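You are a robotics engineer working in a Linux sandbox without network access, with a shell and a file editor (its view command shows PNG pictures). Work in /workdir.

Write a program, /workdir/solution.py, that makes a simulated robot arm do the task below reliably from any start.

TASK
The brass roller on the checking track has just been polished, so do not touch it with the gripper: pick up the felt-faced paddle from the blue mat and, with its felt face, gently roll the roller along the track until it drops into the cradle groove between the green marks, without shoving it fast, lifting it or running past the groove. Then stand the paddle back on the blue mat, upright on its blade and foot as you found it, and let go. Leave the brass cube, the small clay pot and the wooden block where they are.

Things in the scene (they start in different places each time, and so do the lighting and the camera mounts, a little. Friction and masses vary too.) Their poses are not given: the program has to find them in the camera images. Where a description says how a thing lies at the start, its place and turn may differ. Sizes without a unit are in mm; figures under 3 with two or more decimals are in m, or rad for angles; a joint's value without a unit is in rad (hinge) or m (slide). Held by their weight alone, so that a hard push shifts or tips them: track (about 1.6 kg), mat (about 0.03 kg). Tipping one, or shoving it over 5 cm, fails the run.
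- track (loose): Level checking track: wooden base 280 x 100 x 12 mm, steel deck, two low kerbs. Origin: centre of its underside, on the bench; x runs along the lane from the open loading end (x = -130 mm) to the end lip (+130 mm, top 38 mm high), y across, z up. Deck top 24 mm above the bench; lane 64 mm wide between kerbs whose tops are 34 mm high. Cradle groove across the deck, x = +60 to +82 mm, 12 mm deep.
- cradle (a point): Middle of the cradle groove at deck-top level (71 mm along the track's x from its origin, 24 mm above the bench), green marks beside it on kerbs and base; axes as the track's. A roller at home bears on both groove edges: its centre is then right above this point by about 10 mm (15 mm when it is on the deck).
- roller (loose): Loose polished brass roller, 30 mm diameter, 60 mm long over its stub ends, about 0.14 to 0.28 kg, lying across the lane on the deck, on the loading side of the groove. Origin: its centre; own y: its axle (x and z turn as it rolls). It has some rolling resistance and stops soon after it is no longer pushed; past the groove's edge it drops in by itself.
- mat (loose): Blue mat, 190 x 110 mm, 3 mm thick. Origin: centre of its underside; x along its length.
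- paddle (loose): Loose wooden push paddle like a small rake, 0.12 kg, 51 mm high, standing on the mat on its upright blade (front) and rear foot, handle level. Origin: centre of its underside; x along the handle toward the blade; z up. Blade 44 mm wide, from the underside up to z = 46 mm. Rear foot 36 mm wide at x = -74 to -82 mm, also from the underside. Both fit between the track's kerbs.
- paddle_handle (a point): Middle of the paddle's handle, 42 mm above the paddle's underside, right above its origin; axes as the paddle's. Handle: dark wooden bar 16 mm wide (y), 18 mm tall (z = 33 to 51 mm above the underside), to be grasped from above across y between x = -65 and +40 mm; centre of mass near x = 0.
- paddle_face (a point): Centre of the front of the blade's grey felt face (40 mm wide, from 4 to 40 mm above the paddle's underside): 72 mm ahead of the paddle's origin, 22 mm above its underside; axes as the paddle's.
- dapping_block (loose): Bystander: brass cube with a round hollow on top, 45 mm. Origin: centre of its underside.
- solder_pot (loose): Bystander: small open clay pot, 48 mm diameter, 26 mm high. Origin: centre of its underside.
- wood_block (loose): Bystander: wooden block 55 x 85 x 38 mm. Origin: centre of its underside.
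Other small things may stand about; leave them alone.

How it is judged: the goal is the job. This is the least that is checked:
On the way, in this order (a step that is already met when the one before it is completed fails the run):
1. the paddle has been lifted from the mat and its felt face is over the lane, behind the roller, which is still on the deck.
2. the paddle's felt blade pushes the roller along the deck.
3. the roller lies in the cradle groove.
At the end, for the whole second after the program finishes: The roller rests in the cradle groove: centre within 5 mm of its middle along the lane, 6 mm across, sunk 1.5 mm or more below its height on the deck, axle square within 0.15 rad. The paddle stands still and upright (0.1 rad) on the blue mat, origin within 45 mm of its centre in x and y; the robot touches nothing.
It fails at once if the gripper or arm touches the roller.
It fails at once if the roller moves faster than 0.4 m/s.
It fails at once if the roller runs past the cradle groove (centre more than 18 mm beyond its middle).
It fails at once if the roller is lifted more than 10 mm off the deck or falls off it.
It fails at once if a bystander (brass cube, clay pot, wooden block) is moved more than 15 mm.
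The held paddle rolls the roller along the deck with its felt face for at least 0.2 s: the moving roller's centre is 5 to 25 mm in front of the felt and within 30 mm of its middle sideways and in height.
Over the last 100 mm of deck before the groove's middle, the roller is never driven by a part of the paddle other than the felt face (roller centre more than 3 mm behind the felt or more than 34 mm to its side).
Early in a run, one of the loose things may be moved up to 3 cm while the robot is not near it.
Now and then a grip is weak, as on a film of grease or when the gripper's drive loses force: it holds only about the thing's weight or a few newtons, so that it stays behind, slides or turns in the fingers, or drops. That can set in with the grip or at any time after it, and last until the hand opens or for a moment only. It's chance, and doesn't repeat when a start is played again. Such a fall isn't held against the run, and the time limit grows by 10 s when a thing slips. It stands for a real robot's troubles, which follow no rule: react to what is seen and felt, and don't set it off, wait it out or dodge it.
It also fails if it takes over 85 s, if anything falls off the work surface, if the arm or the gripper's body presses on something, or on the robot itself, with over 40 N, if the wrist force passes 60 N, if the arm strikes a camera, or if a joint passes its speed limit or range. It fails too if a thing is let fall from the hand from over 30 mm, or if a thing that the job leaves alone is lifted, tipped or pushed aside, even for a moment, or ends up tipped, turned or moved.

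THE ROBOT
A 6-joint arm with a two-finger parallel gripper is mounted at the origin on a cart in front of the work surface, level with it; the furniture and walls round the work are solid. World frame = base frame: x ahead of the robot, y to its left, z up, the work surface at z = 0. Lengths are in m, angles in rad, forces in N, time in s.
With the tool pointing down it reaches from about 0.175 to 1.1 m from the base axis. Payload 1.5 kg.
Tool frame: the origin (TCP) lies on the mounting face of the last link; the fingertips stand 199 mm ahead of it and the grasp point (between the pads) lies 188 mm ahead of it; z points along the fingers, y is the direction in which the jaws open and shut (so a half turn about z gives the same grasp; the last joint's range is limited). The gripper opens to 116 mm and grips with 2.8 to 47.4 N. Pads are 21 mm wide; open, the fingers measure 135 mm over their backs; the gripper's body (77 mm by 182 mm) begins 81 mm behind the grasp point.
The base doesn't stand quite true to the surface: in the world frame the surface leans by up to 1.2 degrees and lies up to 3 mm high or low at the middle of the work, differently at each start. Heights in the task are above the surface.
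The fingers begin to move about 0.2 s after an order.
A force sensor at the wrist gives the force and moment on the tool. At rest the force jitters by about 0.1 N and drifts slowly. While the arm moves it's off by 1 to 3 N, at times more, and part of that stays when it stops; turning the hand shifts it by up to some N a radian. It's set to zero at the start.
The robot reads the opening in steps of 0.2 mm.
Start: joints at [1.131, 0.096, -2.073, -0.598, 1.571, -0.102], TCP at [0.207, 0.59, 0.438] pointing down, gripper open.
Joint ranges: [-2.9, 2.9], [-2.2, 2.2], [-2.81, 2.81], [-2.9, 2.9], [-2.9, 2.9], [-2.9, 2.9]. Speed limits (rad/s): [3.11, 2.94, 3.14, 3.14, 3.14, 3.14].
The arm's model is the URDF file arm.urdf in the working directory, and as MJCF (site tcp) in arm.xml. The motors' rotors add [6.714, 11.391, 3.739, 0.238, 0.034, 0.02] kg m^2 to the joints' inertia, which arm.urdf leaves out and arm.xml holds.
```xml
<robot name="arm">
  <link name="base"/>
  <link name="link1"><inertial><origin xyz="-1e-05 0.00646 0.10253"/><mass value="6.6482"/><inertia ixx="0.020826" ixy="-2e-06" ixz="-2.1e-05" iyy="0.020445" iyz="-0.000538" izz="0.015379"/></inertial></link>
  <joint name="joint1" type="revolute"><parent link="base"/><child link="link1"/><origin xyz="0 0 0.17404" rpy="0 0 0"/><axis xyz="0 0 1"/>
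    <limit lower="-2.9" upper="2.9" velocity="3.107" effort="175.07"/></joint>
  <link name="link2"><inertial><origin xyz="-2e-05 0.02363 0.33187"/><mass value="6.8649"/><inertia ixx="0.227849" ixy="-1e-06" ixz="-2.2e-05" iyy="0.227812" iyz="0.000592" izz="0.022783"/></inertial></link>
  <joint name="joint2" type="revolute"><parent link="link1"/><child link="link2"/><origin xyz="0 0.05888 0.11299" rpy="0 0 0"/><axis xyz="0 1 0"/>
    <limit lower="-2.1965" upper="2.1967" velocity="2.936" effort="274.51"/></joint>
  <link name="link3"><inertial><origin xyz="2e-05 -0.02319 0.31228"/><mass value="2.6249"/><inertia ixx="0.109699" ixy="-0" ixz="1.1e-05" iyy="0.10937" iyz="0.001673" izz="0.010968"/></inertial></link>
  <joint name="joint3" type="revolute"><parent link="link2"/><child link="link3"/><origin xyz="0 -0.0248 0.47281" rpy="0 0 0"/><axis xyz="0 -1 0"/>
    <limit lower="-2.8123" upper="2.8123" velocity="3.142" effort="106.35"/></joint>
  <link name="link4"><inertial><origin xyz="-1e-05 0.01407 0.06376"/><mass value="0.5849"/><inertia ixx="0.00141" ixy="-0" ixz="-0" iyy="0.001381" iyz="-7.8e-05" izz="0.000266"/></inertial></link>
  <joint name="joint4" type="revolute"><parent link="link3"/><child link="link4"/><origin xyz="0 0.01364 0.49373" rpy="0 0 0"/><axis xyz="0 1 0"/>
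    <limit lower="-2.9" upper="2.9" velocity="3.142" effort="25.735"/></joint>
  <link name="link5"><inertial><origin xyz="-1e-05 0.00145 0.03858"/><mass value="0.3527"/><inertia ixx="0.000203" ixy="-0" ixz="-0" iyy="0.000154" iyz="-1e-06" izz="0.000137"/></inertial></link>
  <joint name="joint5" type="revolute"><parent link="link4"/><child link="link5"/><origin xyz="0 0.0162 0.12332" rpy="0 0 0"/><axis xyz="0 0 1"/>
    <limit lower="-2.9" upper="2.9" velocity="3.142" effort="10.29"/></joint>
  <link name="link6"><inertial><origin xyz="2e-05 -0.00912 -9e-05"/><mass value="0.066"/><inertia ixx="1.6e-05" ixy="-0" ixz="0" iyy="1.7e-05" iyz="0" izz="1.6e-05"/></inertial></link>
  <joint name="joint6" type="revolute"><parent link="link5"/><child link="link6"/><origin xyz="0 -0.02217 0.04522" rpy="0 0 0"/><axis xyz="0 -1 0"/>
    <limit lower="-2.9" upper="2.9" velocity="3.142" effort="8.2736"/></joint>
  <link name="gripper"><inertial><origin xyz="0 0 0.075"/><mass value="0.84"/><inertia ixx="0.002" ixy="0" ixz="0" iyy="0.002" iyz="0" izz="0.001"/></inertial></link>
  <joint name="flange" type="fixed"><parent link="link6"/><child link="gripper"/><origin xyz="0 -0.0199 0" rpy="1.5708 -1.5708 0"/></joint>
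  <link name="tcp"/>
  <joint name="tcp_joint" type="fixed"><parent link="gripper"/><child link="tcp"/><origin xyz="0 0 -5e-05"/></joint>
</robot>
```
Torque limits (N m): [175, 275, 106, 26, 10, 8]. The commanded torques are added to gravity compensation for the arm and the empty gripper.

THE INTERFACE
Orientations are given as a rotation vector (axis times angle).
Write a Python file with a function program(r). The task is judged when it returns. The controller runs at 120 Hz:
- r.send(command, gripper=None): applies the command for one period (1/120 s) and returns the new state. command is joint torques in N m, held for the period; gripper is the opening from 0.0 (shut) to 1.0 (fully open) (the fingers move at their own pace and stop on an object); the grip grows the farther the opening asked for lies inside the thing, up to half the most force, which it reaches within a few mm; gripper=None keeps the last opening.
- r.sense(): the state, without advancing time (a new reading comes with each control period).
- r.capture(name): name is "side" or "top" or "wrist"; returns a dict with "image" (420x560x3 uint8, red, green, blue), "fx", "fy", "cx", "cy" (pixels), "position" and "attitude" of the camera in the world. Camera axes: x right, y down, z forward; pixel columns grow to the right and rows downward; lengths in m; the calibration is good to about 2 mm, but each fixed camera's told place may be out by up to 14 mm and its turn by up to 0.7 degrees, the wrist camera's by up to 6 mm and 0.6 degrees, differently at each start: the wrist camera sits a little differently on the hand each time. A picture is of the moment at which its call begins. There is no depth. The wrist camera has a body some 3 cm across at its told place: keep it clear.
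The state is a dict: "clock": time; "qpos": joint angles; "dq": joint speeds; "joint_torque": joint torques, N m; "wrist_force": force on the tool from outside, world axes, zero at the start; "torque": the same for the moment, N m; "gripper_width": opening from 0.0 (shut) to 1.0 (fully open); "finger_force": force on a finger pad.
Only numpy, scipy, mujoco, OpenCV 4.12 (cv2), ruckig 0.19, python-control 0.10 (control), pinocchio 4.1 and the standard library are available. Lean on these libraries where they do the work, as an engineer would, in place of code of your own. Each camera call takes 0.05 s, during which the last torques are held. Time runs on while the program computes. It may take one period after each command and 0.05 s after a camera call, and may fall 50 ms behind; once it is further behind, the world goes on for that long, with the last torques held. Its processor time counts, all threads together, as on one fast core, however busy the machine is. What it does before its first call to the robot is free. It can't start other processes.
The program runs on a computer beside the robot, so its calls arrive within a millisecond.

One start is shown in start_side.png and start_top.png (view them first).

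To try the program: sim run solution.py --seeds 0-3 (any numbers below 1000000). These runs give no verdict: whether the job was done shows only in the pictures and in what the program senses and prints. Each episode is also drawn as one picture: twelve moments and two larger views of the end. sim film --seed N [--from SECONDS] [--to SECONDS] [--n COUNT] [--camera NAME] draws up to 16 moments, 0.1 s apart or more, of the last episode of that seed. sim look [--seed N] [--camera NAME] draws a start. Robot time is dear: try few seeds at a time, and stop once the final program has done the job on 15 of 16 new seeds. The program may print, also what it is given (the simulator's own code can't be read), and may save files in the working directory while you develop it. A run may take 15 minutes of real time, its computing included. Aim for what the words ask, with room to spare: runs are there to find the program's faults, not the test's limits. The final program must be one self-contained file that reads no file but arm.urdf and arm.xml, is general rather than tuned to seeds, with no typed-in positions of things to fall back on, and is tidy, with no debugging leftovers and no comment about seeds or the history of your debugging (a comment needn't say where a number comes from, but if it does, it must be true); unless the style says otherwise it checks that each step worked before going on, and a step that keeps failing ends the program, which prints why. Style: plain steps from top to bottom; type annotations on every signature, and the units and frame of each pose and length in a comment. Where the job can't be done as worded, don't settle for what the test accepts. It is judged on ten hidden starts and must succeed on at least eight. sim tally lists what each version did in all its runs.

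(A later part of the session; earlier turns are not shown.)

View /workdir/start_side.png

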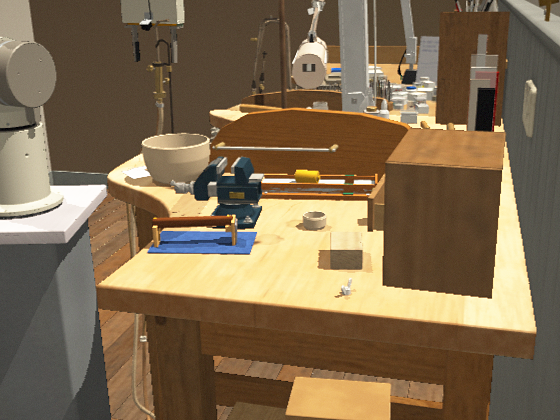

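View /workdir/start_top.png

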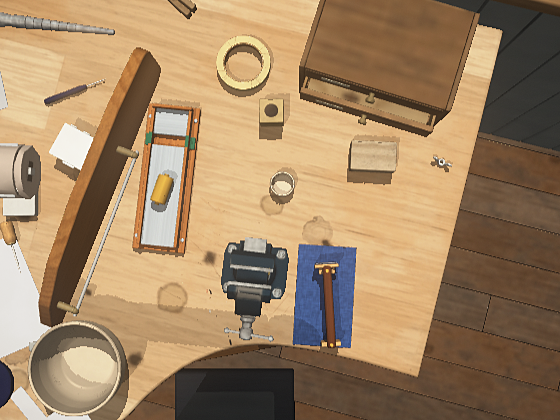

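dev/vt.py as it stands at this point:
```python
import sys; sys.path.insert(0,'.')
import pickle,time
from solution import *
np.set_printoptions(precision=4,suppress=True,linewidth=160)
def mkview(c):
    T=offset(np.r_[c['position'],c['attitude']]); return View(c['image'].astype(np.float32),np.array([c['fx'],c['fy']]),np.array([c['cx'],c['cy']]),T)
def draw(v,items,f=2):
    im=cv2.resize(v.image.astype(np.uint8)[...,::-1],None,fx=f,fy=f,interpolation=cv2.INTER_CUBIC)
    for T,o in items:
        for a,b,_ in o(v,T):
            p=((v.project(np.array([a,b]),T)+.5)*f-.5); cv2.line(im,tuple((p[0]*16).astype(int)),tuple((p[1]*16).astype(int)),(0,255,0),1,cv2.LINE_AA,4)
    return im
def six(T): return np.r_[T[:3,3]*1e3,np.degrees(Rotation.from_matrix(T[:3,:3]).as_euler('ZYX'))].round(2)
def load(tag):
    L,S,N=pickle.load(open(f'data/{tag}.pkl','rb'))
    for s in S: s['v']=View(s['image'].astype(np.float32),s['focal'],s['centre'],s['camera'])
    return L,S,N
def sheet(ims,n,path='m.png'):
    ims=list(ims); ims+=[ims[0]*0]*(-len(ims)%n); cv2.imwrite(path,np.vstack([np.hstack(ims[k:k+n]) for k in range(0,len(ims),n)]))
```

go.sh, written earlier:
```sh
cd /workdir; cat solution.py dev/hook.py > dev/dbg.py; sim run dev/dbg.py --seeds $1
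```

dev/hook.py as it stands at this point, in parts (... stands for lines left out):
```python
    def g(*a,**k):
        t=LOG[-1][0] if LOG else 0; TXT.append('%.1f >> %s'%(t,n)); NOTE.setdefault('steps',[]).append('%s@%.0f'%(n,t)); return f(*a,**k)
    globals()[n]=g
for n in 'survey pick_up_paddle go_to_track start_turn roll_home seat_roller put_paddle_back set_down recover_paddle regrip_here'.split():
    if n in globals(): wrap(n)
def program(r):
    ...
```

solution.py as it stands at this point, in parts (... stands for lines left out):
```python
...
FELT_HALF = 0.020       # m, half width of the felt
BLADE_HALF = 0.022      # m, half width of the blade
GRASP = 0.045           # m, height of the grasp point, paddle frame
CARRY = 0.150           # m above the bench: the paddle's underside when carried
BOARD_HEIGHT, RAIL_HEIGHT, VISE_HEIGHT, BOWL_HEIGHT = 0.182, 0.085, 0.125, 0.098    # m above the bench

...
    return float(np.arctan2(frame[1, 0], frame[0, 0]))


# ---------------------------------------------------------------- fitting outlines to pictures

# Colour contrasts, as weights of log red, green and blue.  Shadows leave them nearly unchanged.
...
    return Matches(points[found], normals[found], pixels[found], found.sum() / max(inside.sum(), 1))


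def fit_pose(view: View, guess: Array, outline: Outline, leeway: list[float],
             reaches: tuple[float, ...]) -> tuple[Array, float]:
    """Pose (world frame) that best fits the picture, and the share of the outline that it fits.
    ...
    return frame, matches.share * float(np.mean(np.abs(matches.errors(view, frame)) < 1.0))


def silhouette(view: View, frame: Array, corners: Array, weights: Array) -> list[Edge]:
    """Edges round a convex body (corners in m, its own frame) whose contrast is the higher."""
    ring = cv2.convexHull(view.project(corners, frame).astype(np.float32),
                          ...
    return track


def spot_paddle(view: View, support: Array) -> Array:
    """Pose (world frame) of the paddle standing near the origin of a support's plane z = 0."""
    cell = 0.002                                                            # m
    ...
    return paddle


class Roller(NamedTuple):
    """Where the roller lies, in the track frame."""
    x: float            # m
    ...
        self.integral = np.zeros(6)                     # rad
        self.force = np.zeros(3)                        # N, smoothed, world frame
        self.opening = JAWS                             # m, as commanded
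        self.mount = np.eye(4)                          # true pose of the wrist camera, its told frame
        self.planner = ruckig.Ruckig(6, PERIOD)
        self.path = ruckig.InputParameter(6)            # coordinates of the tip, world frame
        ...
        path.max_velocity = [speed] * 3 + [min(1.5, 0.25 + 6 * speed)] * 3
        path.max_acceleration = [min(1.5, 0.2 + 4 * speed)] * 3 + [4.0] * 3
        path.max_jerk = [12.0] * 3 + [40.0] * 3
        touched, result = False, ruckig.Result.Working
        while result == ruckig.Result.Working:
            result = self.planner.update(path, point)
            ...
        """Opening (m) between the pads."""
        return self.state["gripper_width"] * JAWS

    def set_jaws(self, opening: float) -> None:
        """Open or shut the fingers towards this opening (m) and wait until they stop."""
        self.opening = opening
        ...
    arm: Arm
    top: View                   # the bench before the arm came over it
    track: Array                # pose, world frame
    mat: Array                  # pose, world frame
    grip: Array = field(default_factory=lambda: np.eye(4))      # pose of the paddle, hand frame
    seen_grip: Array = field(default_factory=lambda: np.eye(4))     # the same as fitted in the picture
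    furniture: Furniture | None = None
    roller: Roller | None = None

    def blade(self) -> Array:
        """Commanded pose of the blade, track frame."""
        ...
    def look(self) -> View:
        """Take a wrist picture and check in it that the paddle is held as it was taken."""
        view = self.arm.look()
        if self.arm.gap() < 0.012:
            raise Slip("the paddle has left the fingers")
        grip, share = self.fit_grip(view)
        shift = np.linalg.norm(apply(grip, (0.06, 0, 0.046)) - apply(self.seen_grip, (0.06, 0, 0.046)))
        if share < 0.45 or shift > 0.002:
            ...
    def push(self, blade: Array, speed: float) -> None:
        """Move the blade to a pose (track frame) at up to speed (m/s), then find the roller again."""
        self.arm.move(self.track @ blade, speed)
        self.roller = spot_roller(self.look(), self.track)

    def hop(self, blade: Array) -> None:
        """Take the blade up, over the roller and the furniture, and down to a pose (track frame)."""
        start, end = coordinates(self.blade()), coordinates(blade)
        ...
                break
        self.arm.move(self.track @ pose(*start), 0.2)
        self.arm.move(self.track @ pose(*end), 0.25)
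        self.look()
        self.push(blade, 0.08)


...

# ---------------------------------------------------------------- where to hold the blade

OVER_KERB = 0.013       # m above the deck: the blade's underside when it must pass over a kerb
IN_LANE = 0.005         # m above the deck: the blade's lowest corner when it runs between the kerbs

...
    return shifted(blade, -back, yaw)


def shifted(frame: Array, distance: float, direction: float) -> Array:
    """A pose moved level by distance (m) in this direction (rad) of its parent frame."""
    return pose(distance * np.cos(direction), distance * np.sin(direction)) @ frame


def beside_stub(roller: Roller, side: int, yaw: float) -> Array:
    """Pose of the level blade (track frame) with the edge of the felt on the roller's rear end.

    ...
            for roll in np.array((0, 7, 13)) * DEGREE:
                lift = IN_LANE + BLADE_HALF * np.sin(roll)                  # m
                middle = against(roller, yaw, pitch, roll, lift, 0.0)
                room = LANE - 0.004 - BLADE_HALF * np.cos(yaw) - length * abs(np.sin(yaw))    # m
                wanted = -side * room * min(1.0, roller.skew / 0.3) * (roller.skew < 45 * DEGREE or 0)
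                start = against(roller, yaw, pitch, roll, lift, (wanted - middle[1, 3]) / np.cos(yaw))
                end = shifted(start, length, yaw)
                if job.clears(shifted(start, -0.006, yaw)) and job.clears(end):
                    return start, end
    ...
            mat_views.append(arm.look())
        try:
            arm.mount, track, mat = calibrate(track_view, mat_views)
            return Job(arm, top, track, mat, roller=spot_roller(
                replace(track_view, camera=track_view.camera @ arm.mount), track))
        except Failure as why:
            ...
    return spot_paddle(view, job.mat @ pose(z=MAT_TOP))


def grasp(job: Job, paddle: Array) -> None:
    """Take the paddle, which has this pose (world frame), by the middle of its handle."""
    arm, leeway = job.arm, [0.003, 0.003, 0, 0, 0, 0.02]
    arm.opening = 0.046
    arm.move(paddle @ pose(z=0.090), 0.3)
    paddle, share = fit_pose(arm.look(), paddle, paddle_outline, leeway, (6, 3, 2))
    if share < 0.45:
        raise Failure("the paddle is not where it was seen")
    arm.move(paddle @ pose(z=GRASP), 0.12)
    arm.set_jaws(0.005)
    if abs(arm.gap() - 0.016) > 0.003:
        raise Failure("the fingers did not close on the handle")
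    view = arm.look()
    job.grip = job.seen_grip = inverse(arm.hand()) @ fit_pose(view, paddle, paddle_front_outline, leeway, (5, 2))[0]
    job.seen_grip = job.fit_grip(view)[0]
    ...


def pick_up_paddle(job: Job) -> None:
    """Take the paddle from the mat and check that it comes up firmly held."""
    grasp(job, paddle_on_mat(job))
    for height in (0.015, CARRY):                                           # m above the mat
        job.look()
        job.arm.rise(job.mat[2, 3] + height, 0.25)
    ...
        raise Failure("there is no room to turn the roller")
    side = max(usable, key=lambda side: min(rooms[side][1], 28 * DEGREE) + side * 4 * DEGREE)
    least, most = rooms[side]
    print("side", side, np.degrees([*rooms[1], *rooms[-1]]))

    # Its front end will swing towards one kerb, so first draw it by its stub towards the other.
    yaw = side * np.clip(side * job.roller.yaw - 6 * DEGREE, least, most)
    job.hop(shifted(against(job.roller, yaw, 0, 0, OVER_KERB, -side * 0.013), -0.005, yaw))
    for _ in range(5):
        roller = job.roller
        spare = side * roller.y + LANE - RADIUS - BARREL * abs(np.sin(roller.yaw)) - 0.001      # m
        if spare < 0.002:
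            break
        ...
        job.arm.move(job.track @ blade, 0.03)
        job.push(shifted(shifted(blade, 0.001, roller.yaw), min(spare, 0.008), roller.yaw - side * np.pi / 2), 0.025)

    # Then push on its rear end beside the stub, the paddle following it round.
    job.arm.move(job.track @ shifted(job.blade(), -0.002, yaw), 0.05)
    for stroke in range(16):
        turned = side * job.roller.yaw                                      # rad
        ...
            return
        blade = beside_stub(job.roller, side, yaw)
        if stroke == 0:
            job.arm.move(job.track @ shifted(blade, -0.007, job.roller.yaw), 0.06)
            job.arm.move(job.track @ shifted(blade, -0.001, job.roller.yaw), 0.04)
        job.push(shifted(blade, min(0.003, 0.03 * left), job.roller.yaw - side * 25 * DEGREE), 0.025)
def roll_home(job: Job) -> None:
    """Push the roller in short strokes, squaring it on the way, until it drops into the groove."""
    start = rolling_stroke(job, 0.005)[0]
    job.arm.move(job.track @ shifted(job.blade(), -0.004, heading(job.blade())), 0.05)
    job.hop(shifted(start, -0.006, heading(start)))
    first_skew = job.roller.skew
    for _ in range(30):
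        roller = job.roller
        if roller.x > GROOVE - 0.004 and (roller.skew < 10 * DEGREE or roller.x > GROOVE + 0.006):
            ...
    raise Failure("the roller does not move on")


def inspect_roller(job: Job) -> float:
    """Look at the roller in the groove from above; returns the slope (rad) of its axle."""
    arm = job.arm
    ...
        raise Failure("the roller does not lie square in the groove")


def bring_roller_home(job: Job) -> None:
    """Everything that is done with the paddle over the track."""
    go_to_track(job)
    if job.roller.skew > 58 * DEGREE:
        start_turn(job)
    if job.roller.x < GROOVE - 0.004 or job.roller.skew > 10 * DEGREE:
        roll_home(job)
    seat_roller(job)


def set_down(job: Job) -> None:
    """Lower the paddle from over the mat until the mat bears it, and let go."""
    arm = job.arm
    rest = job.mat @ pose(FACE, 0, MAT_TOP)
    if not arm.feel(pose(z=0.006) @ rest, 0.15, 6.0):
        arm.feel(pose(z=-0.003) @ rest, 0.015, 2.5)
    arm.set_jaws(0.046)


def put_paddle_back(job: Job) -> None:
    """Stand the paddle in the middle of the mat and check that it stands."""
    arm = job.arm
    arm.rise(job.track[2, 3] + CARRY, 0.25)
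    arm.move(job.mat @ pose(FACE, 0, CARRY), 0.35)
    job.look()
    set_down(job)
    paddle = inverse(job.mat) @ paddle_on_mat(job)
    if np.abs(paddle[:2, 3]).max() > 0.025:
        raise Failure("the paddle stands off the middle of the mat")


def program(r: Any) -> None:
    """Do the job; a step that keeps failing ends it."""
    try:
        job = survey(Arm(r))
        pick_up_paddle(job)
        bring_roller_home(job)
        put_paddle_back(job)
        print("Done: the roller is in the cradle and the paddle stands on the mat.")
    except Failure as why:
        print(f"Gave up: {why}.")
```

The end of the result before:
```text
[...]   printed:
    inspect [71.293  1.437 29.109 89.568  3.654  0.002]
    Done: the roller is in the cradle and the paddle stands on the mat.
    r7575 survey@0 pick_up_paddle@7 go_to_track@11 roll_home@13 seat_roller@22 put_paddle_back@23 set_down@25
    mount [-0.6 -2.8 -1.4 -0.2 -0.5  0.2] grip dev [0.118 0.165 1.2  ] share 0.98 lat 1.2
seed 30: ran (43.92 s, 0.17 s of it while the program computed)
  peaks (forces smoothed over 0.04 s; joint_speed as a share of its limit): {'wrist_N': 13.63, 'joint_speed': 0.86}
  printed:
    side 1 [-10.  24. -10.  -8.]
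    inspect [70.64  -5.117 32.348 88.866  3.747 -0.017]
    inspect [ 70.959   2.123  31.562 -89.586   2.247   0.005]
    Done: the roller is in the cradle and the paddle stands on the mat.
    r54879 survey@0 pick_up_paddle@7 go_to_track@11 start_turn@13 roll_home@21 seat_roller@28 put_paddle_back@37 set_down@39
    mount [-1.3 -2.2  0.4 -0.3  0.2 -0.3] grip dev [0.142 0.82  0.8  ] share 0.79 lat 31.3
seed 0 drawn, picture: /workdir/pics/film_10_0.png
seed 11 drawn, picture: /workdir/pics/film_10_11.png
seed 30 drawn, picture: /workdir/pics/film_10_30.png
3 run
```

```bash
cd /workdir; cat data/r12883.txt data/r7575.txt data/r54879.txt; cat > dev/pk.py <<'E'
from vt import *
for tag in sys.argv[1:]:
    L,S,N=load(tag); F=L[:,13:16]; n=np.linalg.norm(cv2.blur(F,(1,5)),axis=1); k=n.argmax(); print(tag,'peak',L[k,0],F[k], 'times>5N',np.unique(L[n>5,0].round(1)))
    for i in range(k-24,k+30,4): print('   ',L[i,0].round(2),F[i].round(1),(L[i,21:24]*1e3).round(1),L[i,19:21].round(2))
E
python dev/pk.py r12883
```

View /workdir/pics/film_10_30.png

```text
0.0 >> survey
6.9 >> pick_up_paddle
10.9 >> go_to_track
12.8 >> roll_home
14.6 [-31.8  -0.2  29.    0.    0.    0. ] R -10.5 1.1 89.5 rel [21.3  1.3 10. ] F [ 0.7 -0.4 -1.3]
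16.2 [ 4.3 -0.2 29.   0.   0.   0. ] R 22.9 0.6 89.9 rel [18.7  0.8 10. ] F [ 0.9 -0.5 -1.1]
17.6 [37.9 -0.  29.   0.   0.   0. ] R 56.9 0.5 -89.8 rel [19.   0.5 10. ] F [ 0.7 -0.5 -1.5]
18.2 [46.9  0.1 29.  -0.   0.   0. ] R 70.5 0.8 89.5 rel [23.5  0.8  5.8] F [ 0.7 -0.4 -1.1]
18.2 >> seat_roller
19.5 >> put_paddle_back
21.4 >> set_down
0.0 >> survey
7.1 >> pick_up_paddle
11.2 >> go_to_track
12.9 >> roll_home
14.9 [-94.  -0.  29.   0.  33.   0.] R -63.7 0.6 89.6 rel [19.9  0.7 24.9] F [-0.2  0.3 -1.2]
16.4 [-58.3  -0.1  29.   -0.   33.    0. ] R -30.2 0.9 -89.9 rel [18.1  1.1 23.7] F [ 0.4  0.  -1.1]
17.9 [-24.6   0.   29.   -0.   33.    0. ] R 3.6 1.1 -89.8 rel [18.2  1.1 23.7] F [ 0.3 -0.  -1. ]
20.4 [18.5  0.1 29.   0.   0.   0. ] R 37.1 1.2 -89.9 rel [18.6  1.2 10. ] F [-0.1 -0.  -1. ]
21.7 [47.  0. 29.  0.  0.  0.] R 70.3 1.2 89.9 rel [23.3  1.2  5.9] F [-0.2 -0.  -1.2]
21.7 >> seat_roller
23.0 >> put_paddle_back
24.8 >> set_down
0.0 >> survey
7.1 >> pick_up_paddle
11.1 >> go_to_track
12.8 >> start_turn
14.2 [-12.4 -16.3  37.   -3.1   0.    0. ] R 23.5 -5.8 2.9 rel [35.3 12.4  2. ] F [ 0.2  0.1 -1.4]
15.0 [ -6.1 -25.1  37.   -3.1   0.   -0. ] R 24.5 -11.7 2.6 rel [29.8 15.   2. ] F [ 0.2  0.1 -0.2]
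15.6 [ -5.3 -26.1  37.   -3.1   0.   -0. ] R 24.5 -12.5 2.7 rel [29.1 15.2  2. ] F [-0.1  0.1 -0.6]
16.1 [ -5.3 -26.1  37.   -3.1   0.   -0. ] R 24.5 -11.9 2.5 rel [29.  15.8  2. ] F [ 0.1 -0.1 -0.9]
16.6 [ -5.3 -26.2  37.   -3.1   0.   -0. ] R 24.5 -12.4 2.6 rel [29.  15.4  2. ] F [ 0.  -0.  -0.1]
17.2 [ -5.3 -26.1  37.   -3.1   0.   -0. ] R 24.5 -12.5 2.6 rel [29.  15.2  2. ] F [ 0.3 -0.  -0.5]
18.6 [  4.3 -42.6  37.    7.6   0.    0. ] R 29.6 -16.3 5.3 rel [28.5 22.8  2. ] F [-0.1 -0.  -1.2]
19.0 [ 10.9 -47.4  37.   10.3   0.    0. ] R 32.9 -15.2 8.4 rel [27.5 27.6  2. ] F [ 0.1 -0.3 -1.4]
19.4 [ 15.9 -47.3  37.   13.4   0.    0. ] R 35.2 -13.5 13.6 rel [26.6 28.4  2. ] F [ 0.1  0.1 -1.2]
20.0 [ 21.1 -46.9  37.   18.6  -0.    0. ] R 37.3 -11.9 18.5 rel [26.5 28.   2. ] F [ 0.1 -0.2 -1.3]
20.5 [ 26.1 -46.4  37.   23.5   0.    0. ] R 39.1 -10.1 24.0 rel [26.5 28.2  2. ] F [ 0.1 -0.1 -1.1]
20.9 [ 29.8 -46.3  37.   24.    0.    0. ] R 41.0 -8.7 28.6 rel [25.6 29.8  2. ] F [ 0.3 -0.1 -1.3]
21.2 [ 32.5 -46.3  37.   24.    0.    0. ] R 42.6 -7.5 32.5 rel [25.  31.3  2. ] F [ 0.1  0.1 -1.2]
21.2 >> roll_home
23.9 [  2.6   3.7  29.  -37.5  33.    0. ] R 42.7 -5.5 32.6 rel [25.9 17.2 28.7] F [ 0.2 -0.  -1.5]
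24.4 [  9.9  -3.   29.  -37.4  33.    0. ] R 46.3 -4.6 42.6 rel [19.5 20.8 24.6] F [-0.2  0.  -1.2]
25.5 [ 21.9  -2.3  29.  -27.4  20.    0. ] R 49.9 -4.4 50.4 rel [20.8 11.  18.2] F [ 0.1  0.4 -1.1]
26.4 [ 24.9  -7.3  29.  -19.6  20.   -0. ] R 53.0 -4.0 59.3 rel [20.4 12.6 18.1] F [ 0.2 -0.3 -1. ]
27.4 [ 29.4  -6.4  29.  -10.7  20.    0. ] R 56.3 -4.6 66.6 rel [21.   6.8 18.3] F [ 0.2  0.2 -1.2]
28.3 [33.5 -6.  29.  -3.4 20.  -0. ] R 68.5 -5.1 85.8 rel [30.3  2.9 18.8] F [ 0.3  0.1 -1.1]
28.3 >> seat_roller
33.4 [ 71.  -44.5  37.   90.   20.    0. ] R 69.8 -13.7 89.6 rel [29.6  1.2  9. ] F [ 0.   0.1 -1.7]
34.5 [ 71.  -30.5  37.   90.   20.    0. ] R 70.1 -0.3 -89.5 rel [29.1  0.9  8.5] F [-0.2 -2.8 -0.8]
37.0 >> put_paddle_back
38.9 >> set_down
r12883 peak 23.125 [-3.3278  1.8357 16.0164] times>5N [23.1 23.2 23.3 23.4]
    22.92 [ 0.3 -0.2 -0.6] [ 557.1 -302.6    6.5] [ 0.14 23.7 ]
    22.96 [-0.2 -0.3 -1.3] [ 557.1 -302.6    6. ] [ 0.14 23.7 ]
    22.99 [-0.  -0.3 -1.3] [ 557.1 -302.6    5.5] [ 0.14 23.7 ]
    23.02 [ 0.1 -0.5 -1.1] [ 557.1 -302.6    5. ] [ 0.14 23.7 ]
    23.06 [ 0.  -1.  -0.7] [ 557.1 -302.6    4.5] [ 0.14 23.7 ]
    23.09 [-1.7  0.9  8.5] [ 557.1 -302.6    4. ] [ 0.14 23.7 ]
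    23.12 [-3.3  1.8 16. ] [ 557.1 -302.6    3.7] [ 0.14 23.7 ]
    23.16 [-2.9  1.6 13.7] [ 557.1 -302.6    3.6] [ 0.14 23.7 ]
    23.19 [-2.7  1.5 14.2] [ 557.1 -302.6    3.6] [ 0.14 23.7 ]
    23.22 [-3.   1.9 13.9] [ 557.1 -302.6    3.6] [ 0.14 23.7 ]
    23.26 [-1.9  1.  14.1] [ 557.1 -302.6    3.6] [ 0.14 23.7 ]
    23.29 [-1.   0.8 14.4] [ 557.1 -302.6    3.6] [ 0.14 23.7 ]
    23.32 [-1.1  0.5 14.4] [ 557.1 -302.6    3.6] [ 0.14 23.7 ]
    23.36 [-0.6  0.3 14.6] [ 557.1 -302.6    3.6] [ 0.14 23.7 ]
```

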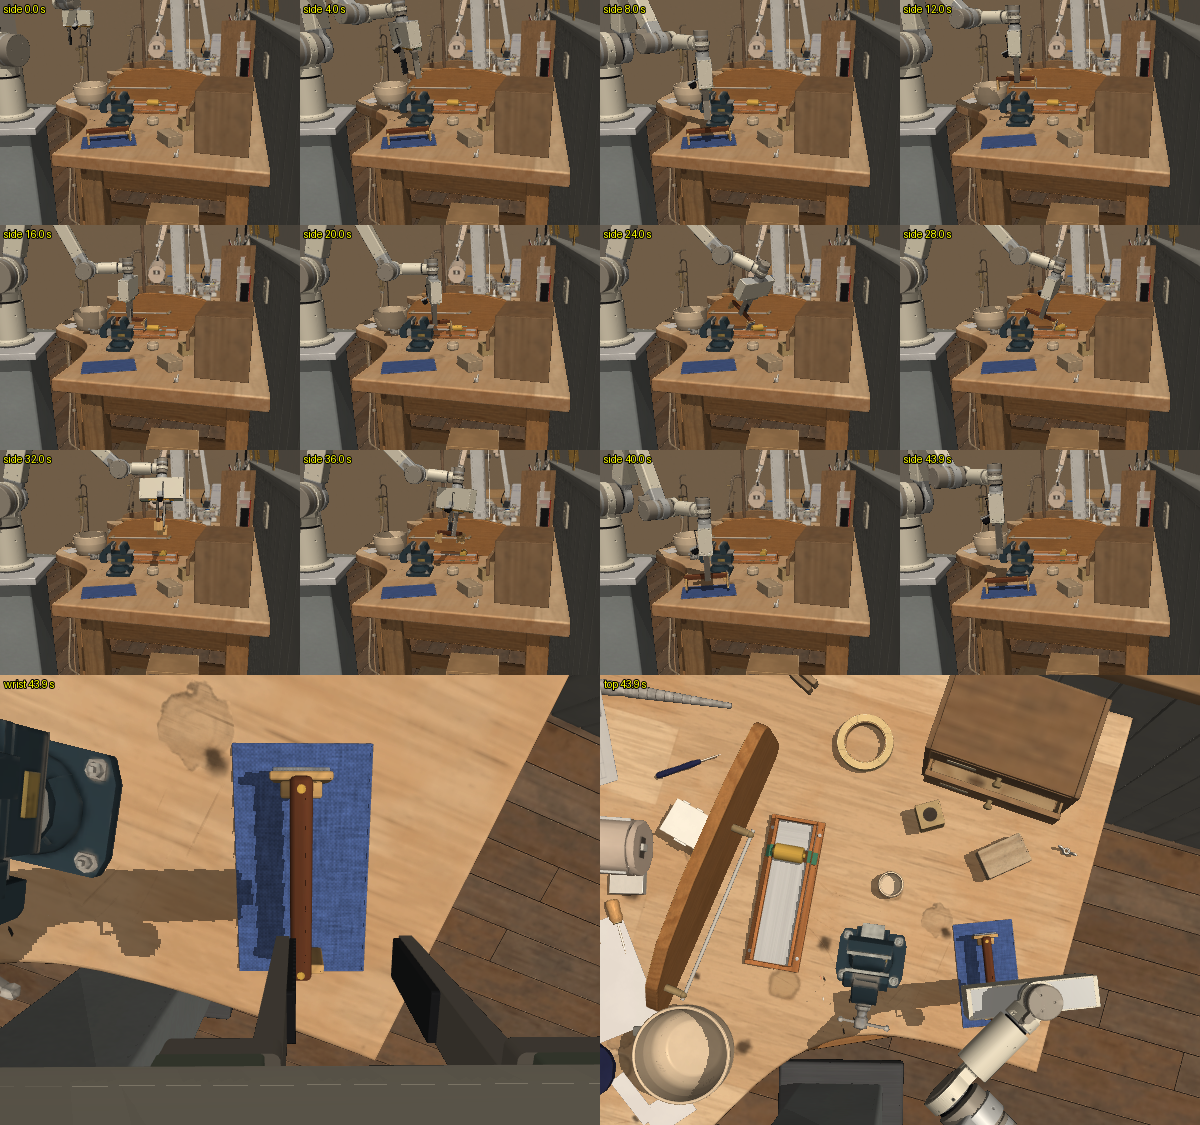

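```bash
cd /workdir; cp solution.py dev/v1.py; python - <<'E'
import re
s=open('solution.py').read()
def rep(a,b,n=1):
    global s
    assert s.count(a)>=1,a
    s=s.replace(a,b)
def between(a,b,t):
    global s
    i=s.index(a); j=s.index(b,i) if b else len(s); s=s[:i]+t+s[j:]
between('def fit_pose(','def silhouette','''def fit_pose(views: list[View], guess: Array, outline: Outline, leeway: list[float],
             reaches: tuple[float, ...]) -> tuple[Array, float]:
    """Pose (world frame) that best fits the pictures, and the share of the outline that it fits.

    leeway is the likely error of the guess along (m) and about (rad) the thing's own axes;
    reaches (pixels) are those of the successive searches for its edges.
    """
    scale = np.diag(leeway)[np.array(leeway) > 0]
    amounts = np.zeros(len(scale))

    def misses(trial: Array) -> Array:
        frame = guess @ offset(trial @ scale)
        return np.concatenate([found.errors(view, frame) for view, found in zip(views, matches)])

    for reach in reaches:
        matches = [match_edges(view, guess @ offset(amounts @ scale), outline, reach) for view in views]
        if min(len(found.points) for found in matches) < 10:
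            return guess, 0.0
        amounts = least_squares(lambda trial: np.r_[misses(trial), 0.3 * trial], amounts,
                                loss="cauchy", f_scale=reach / 5, max_nfev=8).x
    share = np.mean([found.share for found in matches]) * np.mean(np.abs(misses(amounts)) < 1.0)
    return guess @ offset(amounts @ scale), float(share)


''')
s=re.sub(r'fit_pose\(view, ','fit_pose([view], ',s); rep('fit_pose(arm.look(), ','fit_pose([arm.look()], ')
between('def spot_paddle','class Roller','''def spot_paddle(view: View, support: Array, pitch_leeway: float = 0.0) -> Array:
    """Pose (world frame) of the paddle standing near the origin of a support (pose, world frame).

    It stands on the support's plane z = 0, or roughly so if its pitch is given leeway (rad).
    """
    cell = 0.002                                                            # m
    x, y = np.meshgrid(np.arange(-75, 76) * cell, np.arange(-75, 76) * cell)    # m, support frame
    colours = view.plan(support, x, y, 0.047)
    brown = chroma(colours, RED) - 0.12 * np.log(colours.sum(axis=2) + 30.0)
    _, row, column, yaw = best_placing(brown - np.median(brown), cell,
                                       [(0.164, 0.030, -0.8), (0.148, 0.014, 1.0)],
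                                       np.arange(-90, 90, 3) * DEGREE)
    leeway = [0.005, 0.003, 0.1 * pitch_leeway, 0, pitch_leeway, 0.03]
    fits = [fit_pose([view], support @ pose(x[row, column], y[row, column], 0, yaw + turn) @ pose(along),
                     paddle_outline, leeway, (6, 3, 2))
            for turn in (0.0, np.pi) for along in (0.004, 0.011)]
    paddle, share = max(fits, key=lambda fit: fit[1])
    if share < 0.55:
        raise Failure("the paddle is not in sight, or not upright")
    return paddle


''')
rep('''        self.mount = np.eye(4)                          # true''','''        self.holding = False                            # whether the paddle is between the pads
        self.mount = np.eye(4)                          # true''')
between('        touched, result = False','    def move(','''        touched, halting, result = False, False, ruckig.Result.Working
        while result == ruckig.Result.Working:
            result = self.planner.update(path, point)
            point.pass_to_input(path)
            self.step()
            touched = touched or np.linalg.norm(self.force - before) > limit
            if not halting and (touched or self.has_lost_paddle()):
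                halting, result = True, ruckig.Result.Working
                path.control_interface = ruckig.ControlInterface.Velocity
                path.max_acceleration, path.max_jerk = [2.0] * 3 + [4.0] * 3, [50.0] * 6
        if self.has_lost_paddle():
            self.holding = False
            raise Slip("the paddle has left the fingers")
        return touched

''')
rep('''    def set_jaws(''','''    def has_lost_paddle(self) -> bool:
        """Whether the fingers have shut on nothing where the handle should be."""
        return self.holding and self.gap() < 0.012

    def set_jaws(''')
rep('''    furniture: Furniture | None = None
    roller: Roller | None = None
''','''    furniture: Furniture | None = None
    slipped: bool = False       # the paddle must go back on the mat before it is used again
''')
rep("    mat: Array                  # pose, world frame\n","    mat: Array                  # pose, world frame\n    roller: Roller\n")
rep("Job(arm, top, track, mat, roller=spot_roller(","Job(arm, top, track, mat, spot_roller(")
rep('''        if self.arm.gap() < 0.012:
            raise Slip("the paddle has left the fingers")
''','')
rep("OVER_KERB = 0.013 ","OVER_KERB = 0.012 ")
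between('                room = LANE - 0.004','                end = shifted(start','''                start = against(roller, yaw, pitch, roll, lift, -middle[1, 3] / np.cos(yaw))
''')
rep('''    arm.set_jaws(0.005)
    if abs(arm.gap() - 0.016) > 0.003:
        raise Failure("the fingers did not close on the handle")
''','''    close_on_handle(arm)
''')
rep('''def grasp(job''','''def close_on_handle(arm: Arm) -> None:
    """Shut the fingers and check that they hold something as wide as the handle."""
    arm.set_jaws(0.005)
    arm.holding = abs(arm.gap() - 0.016) < 0.003
    if not arm.holding:
        arm.set_jaws(OPEN)
        raise Failure("the fingers did not close on the handle")


def grasp(job''')
s=s.replace("arm.opening = 0.046","arm.opening = OPEN").replace("CARRY = 0.150 ","OPEN = 0.046            # m, opening of the fingers about the handle\nCARRY = 0.150 ")
rep('    print("side", side, np.degrees([*rooms[1], *rooms[-1]]))\n','')
between("    for _ in range(5):\n        roller = job.roller\n        spare","    # Then push on its rear","""    for _ in range(3):
        roller = job.roller
        spare = side * roller.y + LANE - RADIUS - BARREL * abs(np.sin(roller.yaw)) - 0.001      # m
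        if spare < 0.003:
            break
        blade = against(roller, yaw, 0, 0, OVER_KERB, -side * 0.013)
        job.arm.move(job.track @ blade, 0.03)
        sideways = roller.yaw - side * np.pi / 2                            # rad, track frame
        job.push(shifted(shifted(blade, 0.001, roller.yaw), min(spare, 0.008), sideways), 0.025)

""")
rep("job.arm.move(job.track @ shifted(job.blade(), -0.002, yaw), 0.05)","job.push(shifted(job.blade(), -0.005, yaw), 0.05)")
rep("shifted(blade, -0.007, job.roller.yaw)","shifted(blade, -0.008, job.roller.yaw)")
between("def inspect_roller","def bring_roller_home",'''def inspect_roller(job: Job) -> Roller:
    """Back off and look at the roller in the groove from straight above."""
    job.back_off()
    job.arm.rise(job.track[2, 3] + 0.085, 0.2)
    job.push(pose(GROOVE - 0.026, -0.021, 0.095), 0.25)
    return job.roller


def seat_roller(job: Job) -> None:
    """Check the roller, and nudge it along the groove if a stub has come to rest on a kerb."""
    roller = inspect_roller(job)
    for _ in range(2):
        if abs(roller.y) < (0.0025 if roller.skew < 3 * DEGREE else 0.0015):
            break
        side = -np.sign(roller.y)
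        seated = Roller(GROOVE, -side * 0.0015, np.pi / 2)
        ends = [against(seated, side * yaw * DEGREE, 20 * DEGREE, 0, OVER_KERB + 0.001, 0.0)
                for yaw in (90, 100, 80)]
        ends = [end for end in ends if job.clears(end) and job.clears(shifted(end, -0.012, heading(end)))]
        if not ends:
            print("There is no room beside the track to centre the roller in the groove.")
            break
        job.hop(shifted(ends[0], -0.012, heading(ends[0])))
        job.arm.move(job.track @ ends[0], 0.015)
        roller = inspect_roller(job)
    if abs(roller.x - GROOVE) > 0.0045 or abs(roller.y) > 0.0058 or roller.skew > 0.14:
        raise Failure("the roller does not lie square in the groove")


''')
rep("    job.arm.move(job.track @ shifted(job.blade(), -0.004, heading(job.blade())), 0.05)\n","    job.back_off()\n")
rep("        self.look()\n        self.push(blade, 0.08)\n","        self.look()\n        self.arm.move(self.track @ blade, 0.08)\n")
rep('''    def hop(self''','''    def back_off(self) -> None:
        """Draw the felt back from the roller."""
        self.arm.move(self.track @ shifted(self.blade(), -0.004, heading(self.blade())), 0.05)

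    def hop(self''')
rep("-0.005, yaw))\n    for _ in range(3):","-0.005, yaw))\n    job.roller = spot_roller(job.look(), job.track)\n    for _ in range(3):")
rep("    first_skew = job.roller.skew\n","    job.roller = spot_roller(job.look(), job.track)\n    first_skew = job.roller.skew\n")
i=s.index('def shifted(');j=s.index('def beside_stub'); sh=s[i:j]; s=s[:i]+s[j:]
rep("# ---------------------------------------------------------------- fitting outlines",sh+"# ---------------------------------------------------------------- fitting outlines")
between("def bring_roller_home",None,'''def bring_roller_home(job: Job) -> None:
    """Everything that is done with the paddle over the track."""
    if not job.arm.holding:
        pick_up_paddle(job)
    go_to_track(job)
    if job.roller.skew > 60 * DEGREE:
        start_turn(job)
    if job.roller.x < GROOVE - 0.004 or job.roller.skew > 10 * DEGREE:
        roll_home(job)
    seat_roller(job)


def fetch_paddle(job: Job) -> None:
    """Find the paddle where it has dropped, below the hand, and take it up again."""
    arm = job.arm
    x, y, _ = apply(arm.where(), (-FACE, 0, 0))                             # m, world frame
    bench = job.track @ pose(*apply(inverse(job.track), (x, y, 0))[:2])     # pose, world frame
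    arm.steer(np.eye(4))
    arm.rise(0.23, 0.2)
    arm.opening = OPEN
    arm.move(bench @ pose(-0.045, -0.02, 0.23), 0.3)
    views = [arm.look()]
    paddle = spot_paddle(views[0], bench @ pose(z=0.012), 0.1)
    arm.move(pose(*paddle[:2, 3], 0.22, heading(paddle)) @ pose(-0.045, -0.09), 0.3)
    views.append(arm.look())
    paddle, share = fit_pose(views, paddle, paddle_outline, [0.005, 0.005, 0.02, 0, 0.15, 0.03], (14, 8, 4, 2))
    if share < 0.5:
        raise Failure("the dropped paddle is not upright")
    hands = [paddle @ pose(z=GRASP, roll=roll * DEGREE) for roll in (0, 7, 13)]     # world frame
    hand = next((hand for hand in hands if job.furniture is None
                 or job.furniture.clears(apply(inverse(job.track) @ hand, BODY_POINTS))), None)
    if hand is None:
        raise Failure("the dropped paddle is out of the gripper's reach")
    arm.move(pose(z=0.22 - hand[2, 3]) @ hand, 0.3)
    arm.move(pose(z=0.03) @ hand, 0.2)
    arm.move(hand, 0.05)
    close_on_handle(arm)
    job.grip = pose(z=-GRASP)
    arm.steer(job.grip @ pose(FACE))


def set_down(job: Job, rest: Array) -> None:
    """Lower the paddle until the mat bears it, the blade near this pose (world frame), and let go."""
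    arm = job.arm
    if job.slipped:     # it may hang low or askew: press it flat, so that it turns back in the fingers
        stages = ((0.060, 0.15, 8.0), (0.020, 0.04, 9.0), (-0.002, 0.010, 9.0))     # m, m/s, N
    else:
        stages = ((0.003, 0.15, 6.0), (-0.003, 0.005, 2.0))
    for height, speed, limit in stages:
        if arm.where()[2, 3] > rest[2, 3] + height and arm.feel(pose(z=height) @ rest, speed, limit):
            break
    arm.holding = False
    arm.set_jaws(OPEN)


def over_mat(job: Job) -> bool:
    """Whether the fingers are over the middle of the mat."""
    return bool(np.abs((inverse(job.mat) @ job.arm.hand())[:2, 3]).max() < 0.035)


def put_paddle_back(job: Job) -> None:
    """Stand the paddle on the mat, wherever it is, and check that it stands."""
    arm = job.arm
    if not arm.holding and (job.astray or not over_mat(job)):
        fetch_paddle(job)
    if arm.holding:
        if over_mat(job) and not job.astray:
            x, y, _, yaw, _, _ = coordinates(inverse(job.mat) @ arm.where())
        else:
            x, y, yaw = FACE, 0.0, 0.0                                      # m, m, rad: mat frame
            height = CARRY + (0.035 if job.slipped else 0.0)                # m above the bench
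            arm.rise(job.track[2, 3] + height, 0.25)
            arm.move(job.mat @ pose(x, y, height), 0.35)
            if not job.slipped:
                job.look()
        set_down(job, job.mat @ pose(x, y, MAT_TOP, yaw))
    job.astray = True
    if np.abs((inverse(job.mat) @ paddle_on_mat(job))[:2, 3]).max() > 0.035:
        raise Failure("the paddle stands off the middle of the mat")
    job.slipped = job.astray = False


def persist(job: Job, step: Callable[[Job], None]) -> None:
    """Do a step, trying again if it fails; a paddle that slipped is first stood on the mat."""
    for tries_left in (3, 2, 1, 0):
        try:
            if job.slipped and step is not put_paddle_back:
                put_paddle_back(job)
            step(job)
            return
        except Failure as why:
            if not tries_left:
                raise
            print(f"Trying again at {job.arm.state['clock']:.0f} s: {why}.")
            job.slipped = job.slipped or isinstance(why, Slip)


def program(r: Any) -> None:
    """Do the job; a step that keeps failing ends it."""
    try:
        job = survey(Arm(r))
        persist(job, pick_up_paddle)
        persist(job, bring_roller_home)
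        persist(job, put_paddle_back)
        print("Done: the roller is in the cradle and the paddle stands on the mat.")
    except Failure as why:
        print(f"Gave up: {why}.")
''')
rep("before it is used again\n","before it is used again\n    astray: bool = False        # it was looked for on the mat and does not stand there as it should\n")
rep("    x, y, _ = apply(arm.where(), (-FACE, 0, 0))                             # m, world frame\n    bench = job.track @ pose(*apply(inverse(job.track), (x, y, 0))[:2])     # pose, world frame","    bench = job.track @ pose(*(inverse(job.track) @ arm.hand())[:2, 3])     # pose, world frame")
rep('''    """Take the paddle from the mat and check that it comes up firmly held."""
    grasp(job, paddle_on_mat(job))''','''    """Take the paddle from the mat and check that it comes up firmly held."""
    if not job.arm.holding:
        grasp(job, paddle_on_mat(job))''')
rep('''    track, share = fit_pose([view], job.track, track_outline, leeway, (10, 4, 2))
    job.track = track
''','''    track, share = fit_pose([view], job.track, track_outline, leeway, (10, 4, 2))
    if share < 0.5 or np.linalg.norm(track[:3, 3] - job.track[:3, 3]) > 0.004:      # it has been moved
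        arm.move(job.track @ pose(0.0, -0.01, CARRY + 0.03), 0.3)
        view = job.look()
        x, y, _, yaw, _, _ = coordinates(inverse(job.track) @ spot_track(view))
        track, share = fit_pose([view], job.track @ pose(x, y, 0, yaw), track_outline, leeway, (6, 3, 2))
        if share < 0.4:
            raise Failure("the track does not fit its picture")
    job.track = track
''')
open('solution.py','w').write(s)
E
sed -i 's/recover_paddle regrip_here/fetch_paddle/' dev/hook.py; sh dev/go.sh 43,52,65,79,9,4
```

```text
seed 43: ran (70.83 s, 0.13 s of it while the program computed)
  peaks (forces smoothed over 0.04 s; joint_speed as a share of its limit): {'wrist_N': 12.82, 'joint_speed': 0.83}
  printed:
    Trying again at 13 s: the paddle has shifted in the fingers (3 mm).
    Trying again at 26 s: the paddle has shifted in the fingers (3 mm).
    Trying again at 36 s: the grip has gone weak.
    There is no room beside the track to centre the roller in the groove.
    Done: the roller is in the cradle and the paddle stands on the mat.
    r37699 survey@0 pick_up_paddle@7 go_to_track@11 put_paddle_back@13 set_down@15 pick_up_paddle@21 go_to_track@24 put_paddle_back@26 set_down@28 pick_up_paddle@34 put_paddle_back@36 set_down@36 pick_up_paddle@38 go_to_track@42 start_turn@44 roll_home@51 seat_roller@63 put_paddle_back@64 set_down@66
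    mount [ 0.2  5.   0.5 -0.9 -0.1 -0.1] grip dev [2.969 0.382 1.4  ] share 0.84 lat 31.7
seed 52: ran (31.07 s, 0.17 s of it while the program computed)
  peaks (forces smoothed over 0.04 s; joint_speed as a share of its limit): {'wrist_N': 35.04, 'joint_speed': 0.85}
  printed:
    Trying again at 15 s: the hand or the paddle met something on its way.
    Trying again at 16 s: the paddle has shifted in the fingers (26 mm).
    Trying again at 29 s: the hand or the paddle met something on its way.
    Gave up: the paddle has shifted in the fingers (26 mm).
    r84455 survey@0 pick_up_paddle@7 go_to_track@11 start_turn@13 go_to_track@15 put_paddle_back@16 set_down@18 pick_up_paddle@22 go_to_track@25 start_turn@27 go_to_track@29
    mount [ 0.2 -1.4 -3.  -0.1  0.   0.3] grip dev [ 6.514 25.258 25.7  ] share 0.92 lat 0
seed 65: stopped at 15.51 s: joint 6 passed its speed limit (15.51 s, 0.12 s of it while the program computed)
  peaks (forces smoothed over 0.04 s; joint_speed as a share of its limit): {'wrist_N': 19.77, 'joint_speed': 1.66}
  printed:
    Trying again at 12 s: the paddle has shifted in the fingers (0 mm).
    r98534 survey@0 pick_up_paddle@7 put_paddle_back@12 set_down@12
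    mount [ 3.4 -1.8  0.6 -0.5 -0.2 -0.4] grip dev [0. 0. 0.] share 0.0 lat 0
seed 79: ran (22.17 s, 0.33 s of it while the program computed)
  peaks (forces smoothed over 0.04 s; joint_speed as a share of its limit): {'wrist_N': 1.89, 'joint_speed': 0.8}
  printed:
    Surveying again: the roller is not in sight.
    Surveying again: the roller is not in sight.
    Gave up: the roller is not in sight.
    r31639 survey@0
    mount [-0.5 -1.8 -1.5 -0.1  0.4  0.3] grip dev 0 share 0 lat 0
seed 9: stopped at 50.15 s: the program stopped with an error, or used up its computing time (50.15 s, 0.12 s of it while the program computed)
  peaks (forces smoothed over 0.04 s; joint_speed as a share of its limit): {'wrist_N': 12.0, 'joint_speed': 0.59}
  printed:
    Traceback (most recent call last):
      File "/workdir/dev/dbg.py", line 1137, in program
        try: _program(r)
             ~~~~~~~~^^^
      File "/workdir/dev/dbg.py", line 1105, in program
        persist(job, bring_roller_home)
        ~~~~~~~^^^^^^^^^^^^^^^^^^^^^^^^
      File "/workdir/dev/dbg.py", line 1091, in persist
        step(job)
        ~~~~^^^^^
      File "/workdir/dev/dbg.py", line 1008, in bring_roller_home
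        go_to_track(job)
        ~~~~~~~~~~~^^^^^
      File "/workdir/dev/dbg.py", line 1132, in g
        t=LOG[-1][0] if LOG else 0; TXT.append('%.1f >> %s'%(t,n)); NOTE.setdefault('steps',[]).append('%s@%.0f'%(n,t)); return f(*a,**k)
                                                                                                                                ~^^^^^^^^
      File "/workdir/dev/dbg.py", line 896, in go_to_track
        arm.rise(job.track[2, 3] + CARRY, 0.25)
        ~~~~~~~~^^^^^^^^^^^^^^^^^^^^^^^^^^^^^^^
      File "/workdir/dev/dbg.py", line 632, in rise
        self.feel(pose(z=max(0.0, height - self.where()[2, 3])) @ self.where(), speed, 25.0)
        ~~~~~~~~~^^^^^^^^^^^^^^^^^^^^^^^^^^^^^^^^^^^^^^^^^^^^^^^^^^^^^^^^^^^^^^^^^^^^^^^^^^^
      File "/workdir/dev/dbg.py", line 614, in feel
        self.step()
        ~~~~~~~~~^^
      File "/workdir/dev/dbg.py", line 1117, in step
        _step(s); st=s.state
        ~~~~~^^^
      File "/workdir/dev/dbg.py", line 591, in step
        self.state = self.r.send(self.data.qfrc_inverse + friction, self.opening / JAWS)
                     ~~~~~~~~~~~^^^^^^^^^^^^^^^^^^^^^^^^^^^^^^^^^^^^^^^^^^^^^^^^^^^^^^^^
    ValueError: expected 6 finite numbers
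    Trying again at 38 s: the paddle has shifted in the fingers (9 mm).
    r40226 survey@0 pick_up_paddle@7 go_to_track@11 start_turn@13 roll_home@18 seat_roller@30 put_paddle_back@38 set_down@40 pick_up_paddle@46 go_to_track@50
    mount [-2.   0.2  0.8 -0.3 -0.1 -0.3] grip dev [1.007 8.977 8.7  ] share 0.48 lat 31.4
seed 4: ran (26.88 s, 0.11 s of it while the program computed)
  peaks (forces smoothed over 0.04 s; joint_speed as a share of its limit): {'wrist_N': 4.1, 'joint_speed': 0.72}
  printed:
    Done: the roller is in the cradle and the paddle stands on the mat.
    r39650 survey@0 pick_up_paddle@7 go_to_track@11 roll_home@13 seat_roller@19 put_paddle_back@20 set_down@22
    mount [-0.1  3.7 -1.2 -0.  -0.1  0.2] grip dev [0.033 0.975 1.6  ] share 0.91 lat 21.1
seed 4 drawn, picture: /workdir/pics/film_16_4.png
seed 9 drawn, picture: /workdir/pics/film_16_9.png
seed 43 drawn, picture: /workdir/pics/film_16_43.png
seed 52 drawn, picture: /workdir/pics/film_16_52.png
seed 65 drawn, picture: /workdir/pics/film_16_65.png
seed 79 drawn, picture: /workdir/pics/film_16_79.png
6 run
```

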